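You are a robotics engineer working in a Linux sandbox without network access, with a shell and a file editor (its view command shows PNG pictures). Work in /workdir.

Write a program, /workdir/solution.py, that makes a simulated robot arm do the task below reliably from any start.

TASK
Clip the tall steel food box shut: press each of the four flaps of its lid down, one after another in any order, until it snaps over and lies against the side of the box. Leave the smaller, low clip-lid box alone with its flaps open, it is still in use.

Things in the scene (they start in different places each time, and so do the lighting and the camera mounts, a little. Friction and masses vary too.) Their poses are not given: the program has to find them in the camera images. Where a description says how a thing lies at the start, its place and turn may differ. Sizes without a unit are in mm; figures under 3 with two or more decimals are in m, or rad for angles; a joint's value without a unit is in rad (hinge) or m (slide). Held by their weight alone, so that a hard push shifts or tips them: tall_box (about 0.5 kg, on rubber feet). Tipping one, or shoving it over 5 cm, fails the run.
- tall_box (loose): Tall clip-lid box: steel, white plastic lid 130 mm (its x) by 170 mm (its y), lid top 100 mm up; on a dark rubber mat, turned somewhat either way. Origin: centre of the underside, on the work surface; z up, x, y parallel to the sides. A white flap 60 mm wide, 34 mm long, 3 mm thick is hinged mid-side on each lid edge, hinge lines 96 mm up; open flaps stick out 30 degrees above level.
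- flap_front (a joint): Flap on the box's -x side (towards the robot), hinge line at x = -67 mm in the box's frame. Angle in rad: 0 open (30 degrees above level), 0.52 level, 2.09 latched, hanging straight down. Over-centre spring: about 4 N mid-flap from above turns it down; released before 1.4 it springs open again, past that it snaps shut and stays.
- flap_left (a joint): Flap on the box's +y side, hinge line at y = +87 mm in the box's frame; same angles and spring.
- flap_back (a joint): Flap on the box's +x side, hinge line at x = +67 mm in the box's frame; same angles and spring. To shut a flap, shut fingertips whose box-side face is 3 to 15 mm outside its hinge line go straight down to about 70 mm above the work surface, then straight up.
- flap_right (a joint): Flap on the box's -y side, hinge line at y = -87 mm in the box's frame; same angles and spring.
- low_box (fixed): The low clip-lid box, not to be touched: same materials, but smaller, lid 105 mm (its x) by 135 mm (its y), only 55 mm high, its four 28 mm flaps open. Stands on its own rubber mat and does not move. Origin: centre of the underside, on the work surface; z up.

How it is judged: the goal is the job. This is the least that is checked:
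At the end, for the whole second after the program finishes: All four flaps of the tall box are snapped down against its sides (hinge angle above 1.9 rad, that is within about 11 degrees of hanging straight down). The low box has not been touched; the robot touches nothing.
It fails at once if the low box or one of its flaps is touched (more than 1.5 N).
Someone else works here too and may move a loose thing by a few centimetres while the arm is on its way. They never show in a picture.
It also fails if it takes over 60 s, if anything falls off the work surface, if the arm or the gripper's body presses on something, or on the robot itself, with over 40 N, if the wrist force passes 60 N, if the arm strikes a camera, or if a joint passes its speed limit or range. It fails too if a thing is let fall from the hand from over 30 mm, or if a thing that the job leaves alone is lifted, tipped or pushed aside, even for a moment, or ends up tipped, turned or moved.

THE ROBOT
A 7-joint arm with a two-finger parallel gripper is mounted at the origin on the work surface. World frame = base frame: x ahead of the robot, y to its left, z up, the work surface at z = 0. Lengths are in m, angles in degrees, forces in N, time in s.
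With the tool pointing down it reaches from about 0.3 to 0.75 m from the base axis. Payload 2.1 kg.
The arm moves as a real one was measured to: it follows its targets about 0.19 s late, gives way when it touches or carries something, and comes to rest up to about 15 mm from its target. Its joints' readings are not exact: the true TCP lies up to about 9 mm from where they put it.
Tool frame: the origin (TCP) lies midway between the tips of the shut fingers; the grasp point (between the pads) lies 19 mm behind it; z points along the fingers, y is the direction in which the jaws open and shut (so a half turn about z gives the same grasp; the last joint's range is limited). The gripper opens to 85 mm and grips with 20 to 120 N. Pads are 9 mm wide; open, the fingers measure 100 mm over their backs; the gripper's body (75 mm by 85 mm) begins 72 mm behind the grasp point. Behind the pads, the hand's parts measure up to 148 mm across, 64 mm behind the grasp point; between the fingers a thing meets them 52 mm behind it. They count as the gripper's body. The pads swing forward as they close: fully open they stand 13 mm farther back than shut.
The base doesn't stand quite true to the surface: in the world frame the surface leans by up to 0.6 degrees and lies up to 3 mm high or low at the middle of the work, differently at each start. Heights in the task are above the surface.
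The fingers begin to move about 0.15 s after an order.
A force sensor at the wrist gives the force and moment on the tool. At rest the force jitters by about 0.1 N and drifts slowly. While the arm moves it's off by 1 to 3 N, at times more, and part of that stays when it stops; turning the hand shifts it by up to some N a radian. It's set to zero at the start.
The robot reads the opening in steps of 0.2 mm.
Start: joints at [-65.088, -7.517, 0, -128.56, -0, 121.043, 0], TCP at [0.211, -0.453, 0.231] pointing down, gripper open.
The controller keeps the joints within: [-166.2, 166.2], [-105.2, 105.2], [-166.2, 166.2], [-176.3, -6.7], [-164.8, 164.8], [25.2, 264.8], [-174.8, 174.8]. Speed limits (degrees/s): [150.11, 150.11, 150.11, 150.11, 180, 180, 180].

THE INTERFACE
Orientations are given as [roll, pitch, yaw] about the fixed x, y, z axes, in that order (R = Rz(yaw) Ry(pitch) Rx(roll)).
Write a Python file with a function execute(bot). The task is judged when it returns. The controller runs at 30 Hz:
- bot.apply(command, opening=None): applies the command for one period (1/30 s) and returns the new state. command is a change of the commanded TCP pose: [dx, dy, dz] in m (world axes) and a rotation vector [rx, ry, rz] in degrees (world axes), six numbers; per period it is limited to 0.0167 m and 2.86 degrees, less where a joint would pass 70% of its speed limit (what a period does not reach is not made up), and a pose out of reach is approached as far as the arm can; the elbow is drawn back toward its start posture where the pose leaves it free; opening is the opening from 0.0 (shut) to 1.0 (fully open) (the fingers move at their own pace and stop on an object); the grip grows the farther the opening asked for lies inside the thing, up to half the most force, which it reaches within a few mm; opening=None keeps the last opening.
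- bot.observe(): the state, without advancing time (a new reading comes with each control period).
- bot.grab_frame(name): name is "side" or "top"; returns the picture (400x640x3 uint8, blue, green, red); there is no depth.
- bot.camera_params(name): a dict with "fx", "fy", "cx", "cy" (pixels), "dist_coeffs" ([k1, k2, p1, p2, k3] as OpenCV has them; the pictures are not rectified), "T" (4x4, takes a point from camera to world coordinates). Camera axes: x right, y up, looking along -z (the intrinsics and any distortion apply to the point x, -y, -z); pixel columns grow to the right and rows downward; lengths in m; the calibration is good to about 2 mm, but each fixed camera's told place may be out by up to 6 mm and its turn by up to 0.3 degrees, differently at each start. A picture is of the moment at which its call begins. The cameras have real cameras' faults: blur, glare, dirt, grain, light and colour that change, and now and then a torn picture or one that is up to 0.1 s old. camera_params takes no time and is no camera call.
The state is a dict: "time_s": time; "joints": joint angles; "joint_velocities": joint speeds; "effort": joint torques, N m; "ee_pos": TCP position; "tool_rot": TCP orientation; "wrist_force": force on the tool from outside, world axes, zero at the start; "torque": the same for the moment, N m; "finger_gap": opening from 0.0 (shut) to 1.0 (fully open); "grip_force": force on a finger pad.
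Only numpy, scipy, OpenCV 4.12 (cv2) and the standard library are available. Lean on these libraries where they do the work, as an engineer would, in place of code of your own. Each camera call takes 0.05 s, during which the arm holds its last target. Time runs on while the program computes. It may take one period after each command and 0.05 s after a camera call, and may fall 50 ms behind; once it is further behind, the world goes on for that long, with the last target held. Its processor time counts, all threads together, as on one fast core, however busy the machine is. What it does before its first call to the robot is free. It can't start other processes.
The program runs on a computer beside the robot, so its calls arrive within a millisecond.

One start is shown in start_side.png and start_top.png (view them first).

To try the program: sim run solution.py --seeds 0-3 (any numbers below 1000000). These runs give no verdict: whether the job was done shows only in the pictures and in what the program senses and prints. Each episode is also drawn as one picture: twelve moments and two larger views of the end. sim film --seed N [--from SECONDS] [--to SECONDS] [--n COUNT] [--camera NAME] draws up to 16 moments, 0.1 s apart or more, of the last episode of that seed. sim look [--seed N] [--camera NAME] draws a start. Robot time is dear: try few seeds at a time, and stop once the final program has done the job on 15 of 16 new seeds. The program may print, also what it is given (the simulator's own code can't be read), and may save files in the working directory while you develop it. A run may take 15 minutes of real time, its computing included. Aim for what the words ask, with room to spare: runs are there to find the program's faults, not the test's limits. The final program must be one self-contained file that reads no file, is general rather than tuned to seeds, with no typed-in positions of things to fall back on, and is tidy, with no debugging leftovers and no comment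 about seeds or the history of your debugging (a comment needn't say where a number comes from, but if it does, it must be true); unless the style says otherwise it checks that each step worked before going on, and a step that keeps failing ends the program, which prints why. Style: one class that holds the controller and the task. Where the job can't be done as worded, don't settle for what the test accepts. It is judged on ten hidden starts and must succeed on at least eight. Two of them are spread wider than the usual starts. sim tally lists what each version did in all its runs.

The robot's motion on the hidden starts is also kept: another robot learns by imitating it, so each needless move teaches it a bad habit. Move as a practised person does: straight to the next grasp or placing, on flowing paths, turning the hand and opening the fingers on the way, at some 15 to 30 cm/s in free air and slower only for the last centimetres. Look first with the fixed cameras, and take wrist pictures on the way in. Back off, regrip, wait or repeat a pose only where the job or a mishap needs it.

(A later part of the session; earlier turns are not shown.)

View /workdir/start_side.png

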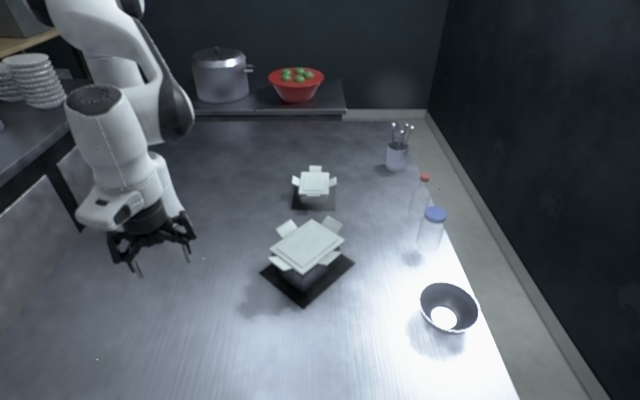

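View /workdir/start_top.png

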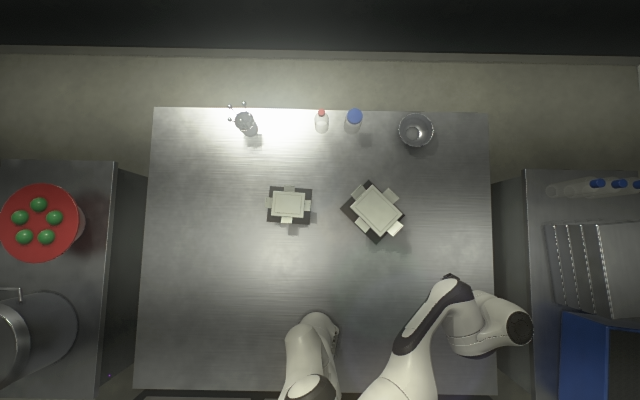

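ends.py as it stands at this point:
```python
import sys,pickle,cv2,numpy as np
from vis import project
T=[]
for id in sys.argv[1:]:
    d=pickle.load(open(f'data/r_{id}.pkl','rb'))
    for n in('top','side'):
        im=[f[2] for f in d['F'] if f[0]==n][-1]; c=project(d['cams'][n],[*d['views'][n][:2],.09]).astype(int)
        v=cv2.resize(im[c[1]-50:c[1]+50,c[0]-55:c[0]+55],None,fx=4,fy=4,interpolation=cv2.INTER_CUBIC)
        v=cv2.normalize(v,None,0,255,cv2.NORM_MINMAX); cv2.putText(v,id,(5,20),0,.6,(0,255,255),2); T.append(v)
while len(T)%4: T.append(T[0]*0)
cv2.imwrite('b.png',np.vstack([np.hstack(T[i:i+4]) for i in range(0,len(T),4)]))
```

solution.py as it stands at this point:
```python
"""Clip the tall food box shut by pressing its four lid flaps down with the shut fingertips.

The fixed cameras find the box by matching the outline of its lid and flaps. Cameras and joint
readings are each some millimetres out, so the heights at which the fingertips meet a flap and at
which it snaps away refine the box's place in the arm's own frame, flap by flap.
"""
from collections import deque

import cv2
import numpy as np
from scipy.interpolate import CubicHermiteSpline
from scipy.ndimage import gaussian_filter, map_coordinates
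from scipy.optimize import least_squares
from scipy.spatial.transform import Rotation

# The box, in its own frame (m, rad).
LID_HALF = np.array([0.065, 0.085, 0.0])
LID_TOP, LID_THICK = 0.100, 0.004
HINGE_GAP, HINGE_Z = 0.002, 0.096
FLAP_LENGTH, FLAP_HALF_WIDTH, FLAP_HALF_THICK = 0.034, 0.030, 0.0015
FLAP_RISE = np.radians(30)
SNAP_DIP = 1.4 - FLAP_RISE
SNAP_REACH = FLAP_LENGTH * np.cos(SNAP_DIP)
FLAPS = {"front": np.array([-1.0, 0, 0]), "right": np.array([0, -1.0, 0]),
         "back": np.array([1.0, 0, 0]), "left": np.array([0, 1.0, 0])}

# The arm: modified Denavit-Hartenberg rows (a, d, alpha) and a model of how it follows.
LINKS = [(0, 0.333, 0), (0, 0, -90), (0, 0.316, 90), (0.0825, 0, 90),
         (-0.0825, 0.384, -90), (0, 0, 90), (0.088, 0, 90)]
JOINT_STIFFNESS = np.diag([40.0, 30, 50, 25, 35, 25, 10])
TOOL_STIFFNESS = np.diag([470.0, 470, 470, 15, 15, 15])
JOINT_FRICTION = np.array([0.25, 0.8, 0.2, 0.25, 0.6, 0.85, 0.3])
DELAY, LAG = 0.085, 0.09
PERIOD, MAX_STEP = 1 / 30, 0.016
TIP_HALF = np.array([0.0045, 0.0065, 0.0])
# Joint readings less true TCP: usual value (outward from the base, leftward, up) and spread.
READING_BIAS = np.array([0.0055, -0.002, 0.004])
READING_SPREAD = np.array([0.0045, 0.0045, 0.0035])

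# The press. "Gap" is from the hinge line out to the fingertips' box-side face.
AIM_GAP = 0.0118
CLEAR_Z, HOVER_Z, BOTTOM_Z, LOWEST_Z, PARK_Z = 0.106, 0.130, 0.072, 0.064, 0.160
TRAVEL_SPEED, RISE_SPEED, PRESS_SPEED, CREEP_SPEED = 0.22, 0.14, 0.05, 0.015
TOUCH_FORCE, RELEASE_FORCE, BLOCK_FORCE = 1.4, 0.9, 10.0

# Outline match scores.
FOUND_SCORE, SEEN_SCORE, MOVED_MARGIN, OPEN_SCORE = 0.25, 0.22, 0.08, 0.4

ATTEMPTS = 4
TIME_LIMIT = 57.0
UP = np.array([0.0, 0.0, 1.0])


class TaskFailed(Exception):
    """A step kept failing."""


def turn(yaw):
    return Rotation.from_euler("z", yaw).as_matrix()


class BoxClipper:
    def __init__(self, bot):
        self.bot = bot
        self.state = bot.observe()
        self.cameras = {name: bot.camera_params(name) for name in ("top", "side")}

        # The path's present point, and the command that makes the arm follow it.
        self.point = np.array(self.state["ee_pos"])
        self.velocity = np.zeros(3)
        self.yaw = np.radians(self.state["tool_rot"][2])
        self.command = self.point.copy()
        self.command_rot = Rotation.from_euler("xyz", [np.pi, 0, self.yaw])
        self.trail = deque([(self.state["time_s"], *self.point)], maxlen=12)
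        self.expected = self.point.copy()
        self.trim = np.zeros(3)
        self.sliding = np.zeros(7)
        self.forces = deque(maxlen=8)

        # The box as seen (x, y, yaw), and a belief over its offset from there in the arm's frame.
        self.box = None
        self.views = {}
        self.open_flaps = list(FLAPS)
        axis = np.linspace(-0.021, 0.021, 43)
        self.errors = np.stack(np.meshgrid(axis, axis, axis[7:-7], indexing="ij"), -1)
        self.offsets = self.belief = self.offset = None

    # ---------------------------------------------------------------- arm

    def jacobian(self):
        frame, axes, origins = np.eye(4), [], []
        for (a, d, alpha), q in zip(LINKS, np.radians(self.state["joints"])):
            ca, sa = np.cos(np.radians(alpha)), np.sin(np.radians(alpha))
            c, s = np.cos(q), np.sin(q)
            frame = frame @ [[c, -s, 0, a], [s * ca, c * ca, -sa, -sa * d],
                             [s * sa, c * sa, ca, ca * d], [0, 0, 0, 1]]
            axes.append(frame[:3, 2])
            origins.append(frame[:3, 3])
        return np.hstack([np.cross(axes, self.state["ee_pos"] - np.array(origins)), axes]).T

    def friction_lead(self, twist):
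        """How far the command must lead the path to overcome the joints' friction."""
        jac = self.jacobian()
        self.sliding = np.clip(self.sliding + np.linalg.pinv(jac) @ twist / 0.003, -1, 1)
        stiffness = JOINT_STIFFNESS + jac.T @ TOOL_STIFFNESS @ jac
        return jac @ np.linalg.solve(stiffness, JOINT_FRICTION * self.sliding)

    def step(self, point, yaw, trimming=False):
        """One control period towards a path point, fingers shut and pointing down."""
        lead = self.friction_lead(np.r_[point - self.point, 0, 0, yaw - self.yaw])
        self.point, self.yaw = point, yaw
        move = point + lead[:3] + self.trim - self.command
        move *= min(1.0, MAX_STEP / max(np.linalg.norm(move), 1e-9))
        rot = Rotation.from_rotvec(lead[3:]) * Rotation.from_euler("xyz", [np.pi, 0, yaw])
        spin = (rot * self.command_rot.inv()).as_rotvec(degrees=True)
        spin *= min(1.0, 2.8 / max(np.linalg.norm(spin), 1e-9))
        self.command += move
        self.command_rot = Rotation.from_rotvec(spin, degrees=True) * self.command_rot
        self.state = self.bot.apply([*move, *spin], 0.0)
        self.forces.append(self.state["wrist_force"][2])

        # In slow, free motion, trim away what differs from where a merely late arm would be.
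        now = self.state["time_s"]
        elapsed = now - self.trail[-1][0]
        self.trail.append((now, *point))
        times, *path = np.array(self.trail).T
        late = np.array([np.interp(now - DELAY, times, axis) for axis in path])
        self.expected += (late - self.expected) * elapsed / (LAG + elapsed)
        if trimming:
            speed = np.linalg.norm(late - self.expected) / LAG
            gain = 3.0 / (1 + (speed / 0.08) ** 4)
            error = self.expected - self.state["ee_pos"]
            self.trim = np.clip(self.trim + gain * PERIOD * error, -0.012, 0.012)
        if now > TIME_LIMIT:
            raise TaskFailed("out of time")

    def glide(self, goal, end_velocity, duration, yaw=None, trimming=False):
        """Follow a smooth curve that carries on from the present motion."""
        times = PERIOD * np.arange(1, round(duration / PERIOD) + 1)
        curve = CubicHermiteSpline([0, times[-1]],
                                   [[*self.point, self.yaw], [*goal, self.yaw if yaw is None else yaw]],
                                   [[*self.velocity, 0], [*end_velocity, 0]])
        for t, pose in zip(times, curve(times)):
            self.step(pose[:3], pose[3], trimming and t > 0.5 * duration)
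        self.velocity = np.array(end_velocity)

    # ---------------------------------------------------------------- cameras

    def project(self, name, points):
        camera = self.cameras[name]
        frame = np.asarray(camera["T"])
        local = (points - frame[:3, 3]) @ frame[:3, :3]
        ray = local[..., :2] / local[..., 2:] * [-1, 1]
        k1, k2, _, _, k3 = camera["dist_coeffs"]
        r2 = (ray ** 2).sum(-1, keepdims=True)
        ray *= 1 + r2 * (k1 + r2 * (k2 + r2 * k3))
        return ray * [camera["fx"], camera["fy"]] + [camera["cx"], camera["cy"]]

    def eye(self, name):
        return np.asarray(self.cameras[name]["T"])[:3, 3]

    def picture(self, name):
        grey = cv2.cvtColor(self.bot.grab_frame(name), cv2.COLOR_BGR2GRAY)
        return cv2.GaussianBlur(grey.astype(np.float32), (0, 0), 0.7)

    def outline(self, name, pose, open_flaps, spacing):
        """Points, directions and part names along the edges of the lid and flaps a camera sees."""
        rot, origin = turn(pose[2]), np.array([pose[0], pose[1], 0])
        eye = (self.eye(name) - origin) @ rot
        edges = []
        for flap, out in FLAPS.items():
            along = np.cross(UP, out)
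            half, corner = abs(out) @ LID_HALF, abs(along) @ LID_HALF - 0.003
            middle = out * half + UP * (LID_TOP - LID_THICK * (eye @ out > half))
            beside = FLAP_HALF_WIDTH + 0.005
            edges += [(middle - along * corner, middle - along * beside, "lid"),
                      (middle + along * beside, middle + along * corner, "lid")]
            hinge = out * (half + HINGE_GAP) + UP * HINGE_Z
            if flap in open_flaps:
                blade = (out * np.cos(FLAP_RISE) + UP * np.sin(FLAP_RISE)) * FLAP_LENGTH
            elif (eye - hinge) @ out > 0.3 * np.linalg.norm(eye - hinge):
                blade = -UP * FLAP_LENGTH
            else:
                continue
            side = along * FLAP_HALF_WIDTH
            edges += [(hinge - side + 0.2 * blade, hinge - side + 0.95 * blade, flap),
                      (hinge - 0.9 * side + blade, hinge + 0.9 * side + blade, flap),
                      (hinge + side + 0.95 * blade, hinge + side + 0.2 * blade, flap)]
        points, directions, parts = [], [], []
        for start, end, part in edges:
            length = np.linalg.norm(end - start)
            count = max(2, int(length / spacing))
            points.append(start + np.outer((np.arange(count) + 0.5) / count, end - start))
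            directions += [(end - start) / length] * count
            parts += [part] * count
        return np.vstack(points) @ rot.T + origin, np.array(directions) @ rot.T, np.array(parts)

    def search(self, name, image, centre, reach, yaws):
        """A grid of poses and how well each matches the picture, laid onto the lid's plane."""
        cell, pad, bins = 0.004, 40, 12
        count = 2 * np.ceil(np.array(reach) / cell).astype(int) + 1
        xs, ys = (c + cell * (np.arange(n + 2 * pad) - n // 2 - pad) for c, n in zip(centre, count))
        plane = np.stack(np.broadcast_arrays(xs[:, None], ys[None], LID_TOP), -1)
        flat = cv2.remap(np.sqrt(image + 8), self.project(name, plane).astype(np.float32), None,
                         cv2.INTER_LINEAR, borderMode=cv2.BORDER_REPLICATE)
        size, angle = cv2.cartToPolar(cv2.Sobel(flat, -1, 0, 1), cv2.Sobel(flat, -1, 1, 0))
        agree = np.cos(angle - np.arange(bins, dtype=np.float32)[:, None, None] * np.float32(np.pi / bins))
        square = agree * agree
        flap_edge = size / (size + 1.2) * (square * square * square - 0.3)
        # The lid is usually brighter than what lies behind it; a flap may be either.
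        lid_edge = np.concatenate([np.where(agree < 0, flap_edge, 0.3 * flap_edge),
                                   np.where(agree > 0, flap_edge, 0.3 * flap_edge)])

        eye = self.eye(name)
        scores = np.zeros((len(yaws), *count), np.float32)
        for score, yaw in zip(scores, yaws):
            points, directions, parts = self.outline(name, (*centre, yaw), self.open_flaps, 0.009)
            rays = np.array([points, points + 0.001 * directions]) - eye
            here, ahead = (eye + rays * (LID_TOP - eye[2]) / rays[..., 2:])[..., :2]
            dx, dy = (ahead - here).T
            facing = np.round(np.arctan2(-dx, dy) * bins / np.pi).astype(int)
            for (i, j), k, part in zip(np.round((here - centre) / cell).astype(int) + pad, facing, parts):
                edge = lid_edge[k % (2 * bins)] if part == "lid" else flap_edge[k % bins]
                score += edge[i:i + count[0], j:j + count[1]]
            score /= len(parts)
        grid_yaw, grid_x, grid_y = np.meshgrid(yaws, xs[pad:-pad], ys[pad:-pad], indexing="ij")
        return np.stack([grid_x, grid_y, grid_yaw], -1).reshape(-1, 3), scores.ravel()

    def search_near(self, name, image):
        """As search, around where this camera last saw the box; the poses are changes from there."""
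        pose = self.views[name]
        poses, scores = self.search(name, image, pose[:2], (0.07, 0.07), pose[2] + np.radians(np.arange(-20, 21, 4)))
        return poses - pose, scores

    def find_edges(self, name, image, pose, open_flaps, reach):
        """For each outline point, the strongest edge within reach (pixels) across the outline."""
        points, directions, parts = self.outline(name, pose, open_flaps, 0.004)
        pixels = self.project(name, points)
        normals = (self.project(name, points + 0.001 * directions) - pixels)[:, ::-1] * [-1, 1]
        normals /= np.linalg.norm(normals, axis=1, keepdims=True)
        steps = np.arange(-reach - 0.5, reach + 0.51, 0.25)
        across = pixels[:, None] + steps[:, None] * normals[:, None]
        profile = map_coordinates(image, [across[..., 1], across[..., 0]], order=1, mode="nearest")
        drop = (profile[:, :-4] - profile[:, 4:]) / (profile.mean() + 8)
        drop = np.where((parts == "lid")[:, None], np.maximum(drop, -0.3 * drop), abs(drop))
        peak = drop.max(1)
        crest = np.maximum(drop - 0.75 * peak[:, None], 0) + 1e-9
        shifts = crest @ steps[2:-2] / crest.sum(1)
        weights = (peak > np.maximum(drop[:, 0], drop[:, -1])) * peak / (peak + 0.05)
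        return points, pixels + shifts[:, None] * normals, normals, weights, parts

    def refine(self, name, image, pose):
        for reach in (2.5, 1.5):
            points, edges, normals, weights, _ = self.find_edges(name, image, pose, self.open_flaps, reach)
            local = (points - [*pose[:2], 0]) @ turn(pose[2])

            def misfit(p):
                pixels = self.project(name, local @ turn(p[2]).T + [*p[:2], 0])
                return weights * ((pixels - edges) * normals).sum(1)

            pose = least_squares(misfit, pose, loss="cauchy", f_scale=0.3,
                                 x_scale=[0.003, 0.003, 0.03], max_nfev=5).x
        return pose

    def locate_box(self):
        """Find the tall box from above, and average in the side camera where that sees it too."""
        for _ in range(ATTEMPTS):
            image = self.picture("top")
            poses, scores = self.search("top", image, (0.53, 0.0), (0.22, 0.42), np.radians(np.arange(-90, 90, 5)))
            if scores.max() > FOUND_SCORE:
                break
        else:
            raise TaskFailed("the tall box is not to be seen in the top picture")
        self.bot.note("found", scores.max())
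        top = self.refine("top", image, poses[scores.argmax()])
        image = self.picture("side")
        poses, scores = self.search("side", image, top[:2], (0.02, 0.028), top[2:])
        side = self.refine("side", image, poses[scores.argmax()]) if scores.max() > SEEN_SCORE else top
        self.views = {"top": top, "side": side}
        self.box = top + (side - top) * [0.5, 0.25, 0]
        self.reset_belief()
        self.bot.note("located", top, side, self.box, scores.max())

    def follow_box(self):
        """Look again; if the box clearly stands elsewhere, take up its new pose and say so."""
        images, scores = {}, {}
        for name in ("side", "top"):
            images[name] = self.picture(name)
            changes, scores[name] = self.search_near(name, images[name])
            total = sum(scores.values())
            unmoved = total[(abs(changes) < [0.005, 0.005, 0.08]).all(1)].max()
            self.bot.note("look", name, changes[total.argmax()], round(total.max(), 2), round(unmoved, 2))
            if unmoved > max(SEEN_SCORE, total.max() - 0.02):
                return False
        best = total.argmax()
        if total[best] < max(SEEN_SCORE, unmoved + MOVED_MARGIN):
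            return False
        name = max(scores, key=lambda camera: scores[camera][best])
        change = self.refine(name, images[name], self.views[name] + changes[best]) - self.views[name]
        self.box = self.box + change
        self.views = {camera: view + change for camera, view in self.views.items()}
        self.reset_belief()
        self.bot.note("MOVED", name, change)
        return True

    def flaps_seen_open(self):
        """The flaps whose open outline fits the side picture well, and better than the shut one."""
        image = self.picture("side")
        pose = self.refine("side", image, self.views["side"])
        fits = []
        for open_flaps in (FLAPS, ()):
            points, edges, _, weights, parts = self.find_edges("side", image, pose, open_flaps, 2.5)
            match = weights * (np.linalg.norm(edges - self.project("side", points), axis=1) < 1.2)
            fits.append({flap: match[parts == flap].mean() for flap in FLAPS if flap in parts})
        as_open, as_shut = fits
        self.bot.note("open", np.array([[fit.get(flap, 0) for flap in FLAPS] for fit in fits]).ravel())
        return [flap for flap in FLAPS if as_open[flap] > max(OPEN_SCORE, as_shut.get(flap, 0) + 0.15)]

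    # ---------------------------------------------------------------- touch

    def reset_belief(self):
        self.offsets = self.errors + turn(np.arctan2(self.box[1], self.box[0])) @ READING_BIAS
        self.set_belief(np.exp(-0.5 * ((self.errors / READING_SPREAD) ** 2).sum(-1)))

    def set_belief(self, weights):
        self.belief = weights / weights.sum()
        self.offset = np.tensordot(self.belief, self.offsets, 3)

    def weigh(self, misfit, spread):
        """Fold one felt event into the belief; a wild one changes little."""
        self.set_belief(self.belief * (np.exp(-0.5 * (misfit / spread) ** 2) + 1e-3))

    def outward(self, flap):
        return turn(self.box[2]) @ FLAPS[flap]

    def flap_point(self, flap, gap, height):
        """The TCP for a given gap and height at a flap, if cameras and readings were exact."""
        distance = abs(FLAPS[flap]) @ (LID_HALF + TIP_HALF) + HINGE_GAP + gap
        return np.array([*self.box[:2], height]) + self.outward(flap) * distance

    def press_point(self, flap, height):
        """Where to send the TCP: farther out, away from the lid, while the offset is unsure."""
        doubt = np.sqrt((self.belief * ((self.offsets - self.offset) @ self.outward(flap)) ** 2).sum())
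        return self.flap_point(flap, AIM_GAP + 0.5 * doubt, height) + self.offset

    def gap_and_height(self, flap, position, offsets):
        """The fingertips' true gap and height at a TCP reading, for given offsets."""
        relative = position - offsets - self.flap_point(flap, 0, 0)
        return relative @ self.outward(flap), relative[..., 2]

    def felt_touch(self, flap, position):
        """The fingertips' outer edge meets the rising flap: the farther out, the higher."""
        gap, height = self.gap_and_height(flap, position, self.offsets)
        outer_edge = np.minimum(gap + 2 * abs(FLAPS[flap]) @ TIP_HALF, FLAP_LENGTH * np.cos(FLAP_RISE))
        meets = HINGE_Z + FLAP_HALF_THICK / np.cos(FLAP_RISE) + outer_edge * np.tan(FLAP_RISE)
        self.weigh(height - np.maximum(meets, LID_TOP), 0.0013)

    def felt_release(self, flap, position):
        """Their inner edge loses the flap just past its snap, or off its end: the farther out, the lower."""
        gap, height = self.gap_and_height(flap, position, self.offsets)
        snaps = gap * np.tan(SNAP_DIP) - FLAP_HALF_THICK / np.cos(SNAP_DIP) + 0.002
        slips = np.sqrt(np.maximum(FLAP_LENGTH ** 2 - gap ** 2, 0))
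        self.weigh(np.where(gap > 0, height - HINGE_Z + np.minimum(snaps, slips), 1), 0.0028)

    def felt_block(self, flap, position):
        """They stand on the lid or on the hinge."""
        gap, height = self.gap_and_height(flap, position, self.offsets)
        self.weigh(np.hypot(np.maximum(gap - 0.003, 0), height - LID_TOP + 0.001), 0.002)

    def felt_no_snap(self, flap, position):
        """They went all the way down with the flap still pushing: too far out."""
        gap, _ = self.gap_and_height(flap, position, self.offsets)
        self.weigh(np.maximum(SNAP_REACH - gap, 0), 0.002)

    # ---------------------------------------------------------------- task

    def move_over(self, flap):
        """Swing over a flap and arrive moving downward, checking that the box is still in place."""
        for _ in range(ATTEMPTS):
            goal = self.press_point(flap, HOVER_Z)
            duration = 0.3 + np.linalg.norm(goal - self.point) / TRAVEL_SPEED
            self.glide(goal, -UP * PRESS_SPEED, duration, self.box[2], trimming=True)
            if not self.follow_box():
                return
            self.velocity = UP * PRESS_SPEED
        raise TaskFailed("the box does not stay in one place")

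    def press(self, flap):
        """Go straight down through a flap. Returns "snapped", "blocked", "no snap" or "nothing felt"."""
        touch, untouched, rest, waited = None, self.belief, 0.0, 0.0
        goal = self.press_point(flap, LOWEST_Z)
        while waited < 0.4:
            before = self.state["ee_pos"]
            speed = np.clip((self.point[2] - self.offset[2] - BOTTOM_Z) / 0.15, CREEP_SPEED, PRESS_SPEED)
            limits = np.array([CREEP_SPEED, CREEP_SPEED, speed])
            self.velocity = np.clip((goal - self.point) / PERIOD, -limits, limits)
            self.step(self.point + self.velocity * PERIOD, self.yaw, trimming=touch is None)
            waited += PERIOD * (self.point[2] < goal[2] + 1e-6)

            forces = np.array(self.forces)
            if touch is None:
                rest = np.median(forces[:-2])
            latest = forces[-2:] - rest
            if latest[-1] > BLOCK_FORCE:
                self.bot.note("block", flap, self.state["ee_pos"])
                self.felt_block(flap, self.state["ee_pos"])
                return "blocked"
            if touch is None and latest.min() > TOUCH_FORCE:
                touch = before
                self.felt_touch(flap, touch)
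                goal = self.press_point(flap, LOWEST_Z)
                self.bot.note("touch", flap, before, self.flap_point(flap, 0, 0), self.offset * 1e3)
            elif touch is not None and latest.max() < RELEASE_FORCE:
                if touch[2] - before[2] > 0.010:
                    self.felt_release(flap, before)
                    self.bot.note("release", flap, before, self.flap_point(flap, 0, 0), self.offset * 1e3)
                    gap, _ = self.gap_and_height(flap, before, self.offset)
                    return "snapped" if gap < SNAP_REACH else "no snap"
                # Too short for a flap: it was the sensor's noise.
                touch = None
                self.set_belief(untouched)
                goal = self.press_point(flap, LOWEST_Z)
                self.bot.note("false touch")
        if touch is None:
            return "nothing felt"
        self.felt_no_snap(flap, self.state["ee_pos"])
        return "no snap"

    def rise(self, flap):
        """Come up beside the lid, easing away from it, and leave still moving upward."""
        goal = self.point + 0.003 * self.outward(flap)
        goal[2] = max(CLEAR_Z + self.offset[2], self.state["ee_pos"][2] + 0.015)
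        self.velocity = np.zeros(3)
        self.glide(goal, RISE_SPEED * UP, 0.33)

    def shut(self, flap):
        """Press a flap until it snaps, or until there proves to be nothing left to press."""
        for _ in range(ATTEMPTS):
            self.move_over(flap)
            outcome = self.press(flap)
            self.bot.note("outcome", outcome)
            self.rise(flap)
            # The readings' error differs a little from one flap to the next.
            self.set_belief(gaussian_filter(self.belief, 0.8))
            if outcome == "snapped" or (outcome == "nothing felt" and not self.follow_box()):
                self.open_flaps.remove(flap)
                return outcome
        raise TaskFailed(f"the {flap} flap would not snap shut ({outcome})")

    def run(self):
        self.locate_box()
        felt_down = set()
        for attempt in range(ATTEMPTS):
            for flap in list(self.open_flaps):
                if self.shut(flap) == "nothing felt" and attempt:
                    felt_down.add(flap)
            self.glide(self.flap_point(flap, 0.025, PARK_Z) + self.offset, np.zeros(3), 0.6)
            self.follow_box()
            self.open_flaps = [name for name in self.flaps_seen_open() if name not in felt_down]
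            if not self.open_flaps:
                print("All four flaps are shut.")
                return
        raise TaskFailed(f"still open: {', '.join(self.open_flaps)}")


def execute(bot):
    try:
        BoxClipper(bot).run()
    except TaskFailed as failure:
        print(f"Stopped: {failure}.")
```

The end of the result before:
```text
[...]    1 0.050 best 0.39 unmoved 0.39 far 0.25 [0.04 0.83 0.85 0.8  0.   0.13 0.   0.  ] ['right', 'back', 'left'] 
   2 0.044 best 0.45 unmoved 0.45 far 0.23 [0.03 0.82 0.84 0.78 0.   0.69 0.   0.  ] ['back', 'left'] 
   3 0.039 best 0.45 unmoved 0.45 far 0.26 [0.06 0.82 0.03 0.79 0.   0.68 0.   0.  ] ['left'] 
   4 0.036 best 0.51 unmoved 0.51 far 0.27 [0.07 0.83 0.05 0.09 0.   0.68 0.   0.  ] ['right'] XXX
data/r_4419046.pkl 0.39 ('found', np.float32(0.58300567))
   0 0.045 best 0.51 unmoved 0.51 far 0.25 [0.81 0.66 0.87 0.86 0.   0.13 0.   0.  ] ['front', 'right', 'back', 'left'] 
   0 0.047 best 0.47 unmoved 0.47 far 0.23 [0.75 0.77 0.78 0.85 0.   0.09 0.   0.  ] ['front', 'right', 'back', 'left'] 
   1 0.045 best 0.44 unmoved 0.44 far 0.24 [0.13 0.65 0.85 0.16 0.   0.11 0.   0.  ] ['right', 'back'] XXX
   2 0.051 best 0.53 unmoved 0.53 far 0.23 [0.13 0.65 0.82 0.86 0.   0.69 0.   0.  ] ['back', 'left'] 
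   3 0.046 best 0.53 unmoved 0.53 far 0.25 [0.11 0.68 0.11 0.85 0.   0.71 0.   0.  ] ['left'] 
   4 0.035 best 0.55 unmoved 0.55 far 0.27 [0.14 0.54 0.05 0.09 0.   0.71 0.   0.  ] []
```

```bash
cd /workdir; python3 - <<'E'
s=open('solution.py').read()
s=s.replace("as_open[flap] > max(OPEN_SCORE, as_shut.get(flap, 0) + 0.15)]","as_open[flap] > FLAP_SCORE > as_shut.get(flap, 0)]")
s=s.replace("OPEN_SCORE = 0.25, 0.22, 0.08, 0.4","FLAP_SCORE = 0.25, 0.22, 0.08, 0.45")
s=s.replace("fits the side picture well, and better than the shut one.","fits the side picture and whose shut outline does not.")
open('solution.py','w').write(s)
E
mkdir -p old; mv data/r_* old/; cat solution.py wrap.py > dev.py; sim run dev.py --seeds 10-15 | grep -v "outcome snapped"
```

```text
seed 10: ran (14.88 s, 0.05 s of it while the program computed)
  peaks (forces smoothed over 0.04 s; joint_speed as a share of its limit): {'wrist_N': 6.29, 'joint_speed': 0.26}
  printed:
    All four flaps are shut.
    4412975
    0.00 found 0.5744958
    0.00 located [ 0.535  0.1   -0.343] [ 0.533  0.116 -0.336] [ 0.534  0.104 -0.343] 0.4871778
    3.38 look side [0. 0. 0.] 0.47 0.47
    4.00 touch front gap 5.4 z 117.3 off [ 7.9 -1.7  6.4] final gap 14.5
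    4.63 release front gap 2.9 z 90.6 off [ 7.5 -1.5  6.6] final gap 12.0
    5.90 look side [0. 0. 0.] 0.42 0.42
    6.62 touch right gap 10.8 z 114.9 off [ 6.2 -5.6  5.9] final gap 8.1
    7.25 release right gap 12.0 z 91.4 off [ 6.3 -5.5  5.9] final gap 9.3
    8.52 look side [ 0.    -0.004  0.   ] 0.44 0.44
    9.20 touch back gap 20.1 z 115.5 off [ 6.5 -5.6  5.7] final gap 10.9
    9.93 release back gap 24.3 z 87.1 off [ 7.6 -6.1  6.3] final gap 15.2
    11.20 look side [0. 0. 0.] 0.52 0.52
    11.85 touch left gap 7.0 z 116.8 off [ 7.7 -5.8  6.1] final gap 9.8
    12.55 release left gap 8.1 z 89.9 off [ 7.7 -5.7  6.1] final gap 10.8
    13.48 look side [ 0.    -0.004  0.   ] 0.54 0.54
    13.48 open [0.081 0.166 0.123 0.106 0.    0.645 0.    0.   ]
seed 11: ran (15.22 s, 0.05 s of it while the program computed)
  peaks (forces smoothed over 0.04 s; joint_speed as a share of its limit): {'wrist_N': 6.25, 'joint_speed': 0.31}
  printed:
    All four flaps are shut.
    3980884
    0.00 found 0.43616223
    0.00 located [ 0.591  0.081 -0.684] [ 0.599  0.083 -0.675] [ 0.595  0.081 -0.684] 0.40864277
    3.52 look side [0. 0. 0.] 0.44 0.44
    4.23 touch front gap 6.3 z 112.4 off [ 5.2 -0.8  3.3] final gap 13.9
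    4.93 release front gap 5.8 z 83.4 off [ 6.6 -2.   2.2] final gap 13.3
    6.20 look side [-0.004  0.     0.   ] 0.39 0.39
    6.85 touch right gap 8.9 z 112.9 off [ 5.9 -3.   2. ] final gap 12.9
    7.55 release right gap 6.9 z 84.1 off [ 7.2 -1.7  1.2] final gap 10.9
    8.82 look side [0. 0. 0.] 0.39 0.39
    9.50 touch back gap 16.5 z 110.4 off [ 6.9 -1.6  1.4] final gap 9.0
    10.23 release back gap 21.5 z 84.1 off [ 7.8 -2.5  1.9] final gap 14.0
    11.50 look side [0. 0. 0.] 0.47 0.47
    12.15 touch left gap 15.9 z 113.5 off [ 8.1 -2.   1.6] final gap 11.9
    12.88 release left gap 17.2 z 83.2 off [ 8.4 -1.7  1.8] final gap 13.2
    13.82 look side [0. 0. 0.] 0.48 0.48
    13.82 open [0.066 0.106 0.136 0.057 0.    0.789 0.493 0.   ]
seed 12: ran (14.21 s, 0.07 s of it while the program computed)
  peaks (forces smoothed over 0.04 s; joint_speed as a share of its limit): {'wrist_N': 5.33, 'joint_speed': 0.32}
  printed:
    All four flaps are shut.
    4074605
    0.00 found 0.5042274
    0.00 located [ 0.632 -0.147  0.082] [ 0.626 -0.144  0.091] [ 0.629 -0.146  0.082] 0.5469274
    2.58 look side [0. 0. 0.] 0.55 0.55
    3.16 touch front gap 9.1 z 118.7 off [ 7.1 -3.   6.3] final gap 15.5
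    3.86 release front gap 4.8 z 89.0 off [ 6.9 -3.   6.3] final gap 11.1
    5.12 look side [0. 0. 0.] 0.42 0.42
    5.74 touch right gap 18.6 z 119.1 off [ 7.  -2.9  6. ] final gap 10.6
    6.47 release right gap 19.3 z 92.2 off [ 7.  -7.4  7.3] final gap 11.4
    7.74 look side [0. 0. 0.] 0.56 0.56
    8.39 touch back gap 19.4 z 118.7 off [ 6.5 -7.5  7.7] final gap 13.0
    9.16 release back gap 21.6 z 87.1 off [ 7.1 -7.5  7.9] final gap 15.3
    10.43 look side [0. 0. 0.] 0.56 0.56
    11.07 touch left gap 2.0 z 118.0 off [ 7.  -7.   7.6] final gap 10.0
    11.88 release left gap 3.2 z 89.6 off [ 7.  -7.4  7.4] final gap 11.2
    12.81 look side [0. 0. 0.] 0.57 0.57
    12.81 open [0.089 0.099 0.034 0.079 0.    0.81  0.    0.   ]
seed 13: ran (14.08 s, 0.05 s of it while the program computed)
  peaks (forces smoothed over 0.04 s; joint_speed as a share of its limit): {'wrist_N': 5.35, 'joint_speed': 0.22}
  printed:
    All four flaps are shut.
    4375175
    0.00 found 0.5048035
    0.00 located [ 0.564 -0.128 -0.156] [ 0.557 -0.129 -0.155] [ 0.561 -0.128 -0.156] 0.41009903
    2.45 look side [0. 0. 0.] 0.4 0.4
    3.13 touch front gap 6.3 z 114.4 off [ 5.4 -3.3  4.4] final gap 13.4
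    3.80 release front gap 4.8 z 86.3 off [ 6.2 -3.4  4. ] final gap 11.9
    5.07 look side [0. 0. 0.] 0.3 0.3
    5.72 touch right gap 16.5 z 115.2 off [ 6.1 -5.1  3.5] final gap 11.5
    6.45 release right gap 16.6 z 87.0 off [ 5.8 -6.3  3.8] final gap 11.5
    7.72 look side [0. 0. 0.] 0.34 0.34
    8.37 touch back gap 19.5 z 114.9 off [ 5.4 -6.3  4. ] final gap 12.5
    9.13 release back gap 22.7 z 83.6 off [ 6.1 -6.5  4.4] final gap 15.6
    10.40 look side [0. 0. 0.] 0.29 0.29
    11.08 touch left gap 3.9 z 114.5 off [ 6.2 -6.3  4.2] final gap 8.9
    11.75 release left gap 5.1 z 88.9 off [ 6.2 -6.1  4.3] final gap 10.2
    12.68 look side [0. 0. 0.] 0.27 0.27
    12.68 open [0.044 0.087 0.037 0.081 0.    0.358 0.    0.   ]
seed 14: ran (13.03 s)
  peaks (forces smoothed over 0.04 s; joint_speed as a share of its limit): {'wrist_N': 5.71, 'joint_speed': 0.35}
  printed:
    All four flaps are shut.
    4214235
    0.00 found 0.47714996
    0.00 located [ 0.437 -0.246  0.436] [ 0.438 -0.254  0.442] [ 0.437 -0.248  0.436] 0.5706785
    1.50 look side [0. 0. 0.] 0.53 0.53
    2.18 touch front gap 10.8 z 113.7 off [ 3.7 -4.5  3.8] final gap 12.6
    2.85 release front gap 10.8 z 85.4 off [ 3.7 -4.5  3.8] final gap 12.6
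    4.12 look side [0. 0. 0.] 0.45 0.45
    4.73 touch right gap 17.5 z 115.6 off [ 3.7 -4.4  3.6] final gap 9.3
    5.47 release right gap 22.0 z 89.2 off [ 4.9 -8.2  5.1] final gap 13.7
    6.73 look side [0. 0. 0.] 0.52 0.52
    7.45 touch back gap 11.2 z 112.8 off [ 5.4 -7.9  4.7] final gap 9.3
    8.08 release back gap 12.9 z 88.7 off [ 5.7 -7.8  4.9] final gap 11.0
    9.35 look side [0. 0. 0.] 0.55 0.55
    10.03 touch left gap 2.5 z 114.8 off [ 5.2 -6.8  4.1] final gap 10.7
    10.70 release left gap 4.5 z 85.4 off [ 5.1 -6.7  4.2] final gap 12.7
    11.63 look side [0. 0. 0.] 0.58 0.58
    11.63 open [0.111 0.056 0.039 0.058 0.    0.841 0.    0.   ]
seed 15: ran (15.12 s, 0.06 s of it while the program computed)
  peaks (forces smoothed over 0.04 s; joint_speed as a share of its limit): {'wrist_N': 5.76, 'joint_speed': 0.29}
  printed:
    All four flaps are shut.
    4011729
    0.00 found 0.41841847
    0.00 located [ 0.576  0.13  -0.324] [ 0.575  0.124 -0.319] [ 0.576  0.129 -0.324] 0.4992989
    3.56 look side [0. 0. 0.] 0.5 0.5
    4.28 touch front gap 5.4 z 112.7 off [ 5.5 -0.6  3.6] final gap 13.6
    4.94 release front gap 4.9 z 84.6 off [ 6.8 -1.1  2.8] final gap 13.0
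    6.21 look side [0. 0. 0.] 0.42 0.42
    6.89 touch right gap 9.0 z 112.5 off [ 6.4 -2.6  2.5] final gap 9.8
    7.56 release right gap 8.4 z 87.7 off [ 6.7 -2.   2.2] final gap 9.2
    8.82 look side [0. 0. 0.] 0.47 0.47
    9.47 touch back gap 18.7 z 113.1 off [ 6.1 -1.9  2.6] final gap 10.5
    10.21 release back gap 23.0 z 85.7 off [ 7.7 -2.6  3.4] final gap 14.8
    11.47 look side [0. 0. 0.] 0.52 0.52
    12.12 touch left gap 10.5 z 114.4 off [ 7.8 -2.5  3.3] final gap 9.7
    12.79 release left gap 11.0 z 88.9 off [ 8.  -1.9  3.6] final gap 10.3
    13.72 look side [0. 0. 0.] 0.52 0.52
    13.72 open [0.045 0.305 0.117 0.09  0.    0.69  0.    0.   ]
seed 10 drawn, picture: /workdir/pics/film_24_10.png
seed 11 drawn, picture: /workdir/pics/film_24_11.png
seed 12 drawn, picture: /workdir/pics/film_24_12.png
seed 13 drawn, picture: /workdir/pics/film_24_13.png
seed 14 drawn, picture: /workdir/pics/film_24_14.png
seed 15 drawn, picture: /workdir/pics/film_24_15.png
6 run
```

```bash
cd /workdir; sed -i 's/0.072, 0.064, 0.160/0.072, 0.067, 0.160/' solution.py
cat > injA.py <<'E'
_l=BoxClipper.locate_box
def loc(s):
    _l(s); d=np.array([.025,-.022,.12]); s.box=s.box+d; s.views={k:v+d for k,v in s.views.items()}
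BoxClipper.locate_box=loc
E
cat > injB.py <<'E'
_l=BoxClipper.locate_box; _f=BoxClipper.follow_box; _o=BoxClipper.flaps_seen_open
def loc(s):
    _l(s); d=np.r_[s.outward('front')[:2]*(.026 if s.box[1]>0 else -.028),0]; s.box=s.box+d; s.views={k:v+d for k,v in s.views.items()}; s.n=0
def fol(s):
    s.n+=1
    return False if s.n==1 else _f(s)
def op(s):
    r=_o(s); return r+['back'] if s.box[1]>0 else r
BoxClipper.locate_box=loc; BoxClipper.follow_box=fol; BoxClipper.flaps_seen_open=op
E
python3 ends.py 4412975 3980884 4074605 4375175 4214235 4011729
cat solution.py injA.py wrap.py > devA.py; cat solution.py injB.py wrap.py > devB.py; sim run devA.py --seeds 2,5| grep -v "outcome snapped"; sim run devB.py --seeds 6,3
```

View /workdir/b.png

```text
seed 2: ran (15.8 s)
  peaks (forces smoothed over 0.04 s; joint_speed as a share of its limit): {'wrist_N': 7.28, 'joint_speed': 0.27}
  printed:
    All four flaps are shut.
    4052187
    0.00 found 0.38305292
    0.00 located [ 0.484  0.261 -0.227] [ 0.481  0.265 -0.223] [ 0.483  0.262 -0.227] 0.30400613
    3.77 look side [-0.024  0.024 -0.14 ] 0.29 0.06
    3.77 look top [-0.024  0.024 -0.14 ] 0.58 0.15
    3.77 MOVED top [-0.025  0.022 -0.117]
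    4.33 look side [-0.004  0.004  0.   ] 0.3 0.3
    5.02 touch front gap 5.7 z 112.0 off [5.1 1.  3.2] final gap 9.4
    5.65 release front gap 6.3 z 87.9 off [4.3 1.2 3.6] final gap 10.0
    6.92 look side [0.004 0.004 0.   ] 0.27 0.27
    7.53 touch right gap 12.2 z 114.8 off [ 4.1 -0.7  3.1] final gap 10.5
    8.23 release right gap 9.7 z 89.2 off [ 3.8 -1.7  3.3] final gap 8.0
    9.50 look side [ 0.    -0.004  0.   ] 0.31 0.31
    10.12 touch back gap 13.5 z 115.1 off [ 2.  -1.6  4.5] final gap 9.8
    10.88 release back gap 18.6 z 86.0 off [ 3.2 -2.   5.1] final gap 14.9
    12.15 look side [-0.004  0.004  0.   ] 0.31 0.31
    12.73 touch left gap 10.5 z 119.6 off [ 3.  -3.3  5.9] final gap 12.2
    13.47 release left gap 11.4 z 88.9 off [ 3.2 -2.5  6.3] final gap 13.1
    14.40 look side [-0.004  0.004  0.   ] 0.31 0.31
    14.40 open [0.186 0.662 0.071 0.056 0.    0.575 0.    0.   ]
seed 5: ran (14.37 s)
  peaks (forces smoothed over 0.04 s; joint_speed as a share of its limit): {'wrist_N': 6.72, 'joint_speed': 0.19}
  printed:
    All four flaps are shut.
    4061608
    0.00 found 0.4953946
    0.00 located [ 0.503 -0.191 -0.482] [ 0.503 -0.195 -0.47 ] [ 0.503 -0.192 -0.482] 0.32249486
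    2.10 look side [-0.024  0.024 -0.14 ] 0.3 0.06
    2.10 look top [-0.024  0.024 -0.14 ] 0.63 0.11
    2.10 MOVED top [-0.025  0.022 -0.121]
    2.67 look side [0.    0.004 0.   ] 0.31 0.31
    3.32 touch front gap 10.0 z 116.3 off [ 4.8 -4.   4.2] final gap 19.6
    4.05 release front gap 7.3 z 83.4 off [ 5.2 -4.2  3.8] final gap 16.9
    5.32 look side [0.    0.004 0.   ] 0.36 0.36
    5.97 touch right gap 16.2 z 114.4 off [ 4.  -7.   3.1] final gap 14.5
    6.77 release right gap 16.7 z 82.7 off [ 4.4 -6.4  2.7] final gap 15.0
    8.03 look side [0.    0.004 0.   ] 0.29 0.29
    8.75 touch back gap 22.0 z 111.5 off [ 5.8 -6.9  1.7] final gap 12.4
    9.42 release back gap 24.2 z 84.1 off [ 7.  -7.6  2.3] final gap 14.6
    10.68 look side [0.    0.004 0.   ] 0.27 0.27
    11.40 touch left gap 6.1 z 110.9 off [ 7.4 -6.6  1.6] final gap 7.8
    12.03 release left gap 8.5 z 87.4 off [ 7.8 -6.   1.9] final gap 10.2
    12.97 look side [0.    0.004 0.   ] 0.33 0.33
    12.97 open [0.    0.13  0.135 0.1   0.    0.737 0.    0.   ]
seed 2 drawn, picture: /workdir/pics/film_26_2.png
seed 5 drawn, picture: /workdir/pics/film_26_5.png
2 run
seed 6: ran (21.67 s)
  peaks (forces smoothed over 0.04 s; joint_speed as a share of its limit): {'wrist_N': 5.51, 'joint_speed': 0.2}
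  printed:
    All four flaps are shut.
    4419046
    0.00 found 0.58300567
    0.00 located [0.551 0.064 0.004] [0.556 0.074 0.   ] [0.553 0.067 0.004] 0.5164932
    5.10 outcome nothing felt
    5.43 look side [0.028 0.    0.   ] 0.43 0.14
    5.43 look top [0.028 0.    0.   ] 0.8 0.19
    5.43 MOVED side [ 0.026 -0.     0.002]
    6.00 look side [0. 0. 0.] 0.47 0.47
    6.55 touch front gap 8.0 z 118.1 off [ 7.6 -1.3  6. ] final gap 15.2
    7.22 release front gap 4.8 z 89.4 off [ 6.6 -1.3  6.4] final gap 12.0
    7.22 outcome snapped
    8.48 look side [0. 0. 0.] 0.43 0.43
    9.03 touch right gap 16.9 z 119.9 off [ 6.7 -0.6  6.3] final gap 15.2
    9.87 release right gap 14.1 z 88.7 off [ 6.7 -2.1  6.4] final gap 12.4
    9.87 outcome snapped
    11.13 look side [0. 0. 0.] 0.53 0.53
    11.78 touch back gap 21.0 z 117.9 off [ 6.5 -2.1  6.5] final gap 13.8
    12.55 release back gap 22.8 z 86.0 off [ 7.2 -2.2  6.8] final gap 15.6
    12.55 outcome snapped
    13.82 look side [0. 0. 0.] 0.53 0.53
    14.50 touch left gap 7.3 z 117.0 off [ 7.2 -1.9  6.6] final gap 9.0
    15.17 release left gap 8.7 z 91.1 off [ 7.2 -1.7  6.7] final gap 10.4
    15.17 outcome snapped
    16.10 look side [0. 0. 0.] 0.55 0.55
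    16.10 open [0.133 0.542 0.076 0.074 0.    0.718 0.    0.   ]
    17.17 look side [0. 0. 0.] 0.43 0.43
    19.28 outcome nothing felt
    19.62 look side [0. 0. 0.] 0.49 0.49
    20.27 look side [0. 0. 0.] 0.54 0.54
    20.27 open [0.134 0.65  0.051 0.092 0.    0.69  0.    0.   ]
seed 3: ran (16.07 s)
  peaks (forces smoothed over 0.04 s; joint_speed as a share of its limit): {'wrist_N': 15.22, 'joint_speed': 0.2}
  printed:
    All four flaps are shut.
    4080843
    0.00 found 0.5759078
    0.00 located [ 0.501 -0.112 -0.178] [ 0.503 -0.114 -0.176] [ 0.502 -0.112 -0.178] 0.47426715
    3.23 block front [ 0.452 -0.107  0.101]
    3.23 outcome blocked
    3.93 look side [-0.028  0.004  0.   ] 0.49 0.13
    3.93 look top [-0.028  0.004  0.   ] 0.74 0.16
    3.93 MOVED side [-0.028  0.005 -0.   ]
    4.43 look side [0. 0. 0.] 0.48 0.48
    5.18 touch front gap 11.1 z 111.5 off [ 2.5 -2.7  1. ] final gap 14.5
    5.82 release front gap 8.8 z 82.8 off [ 2.6 -2.7  0.8] final gap 12.2
    5.82 outcome snapped
    7.08 look side [0. 0. 0.] 0.38 0.38
    7.63 touch right gap 15.7 z 114.8 off [ 2.8 -0.7  1. ] final gap 17.0
    8.50 release right gap 14.6 z 80.2 off [ 2.8 -1.   0.9] final gap 15.9
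    8.50 outcome snapped
    9.77 look side [0. 0. 0.] 0.46 0.46
    10.38 touch back gap 16.7 z 113.5 off [ 1.9 -0.9  1.5] final gap 13.3
    11.12 release back gap 18.4 z 83.5 off [ 3.3 -1.2  2.1] final gap 15.1
    11.12 outcome snapped
    12.38 look side [ 0.    -0.004  0.   ] 0.45 0.45
    13.10 touch left gap 9.1 z 110.6 off [3.4 0.2 1.4] final gap 7.8
    13.73 release left gap 11.9 z 86.0 off [3.5 0.7 1.6] final gap 10.6
    13.73 outcome snapped
    14.67 look side [0. 0. 0.] 0.52 0.52
    14.67 open [0.03  0.207 0.11  0.279 0.    0.691 0.    0.   ]
seed 3 drawn, picture: /workdir/pics/film_28_3.png
seed 6 drawn, picture: /workdir/pics/film_28_6.png
2 run
```

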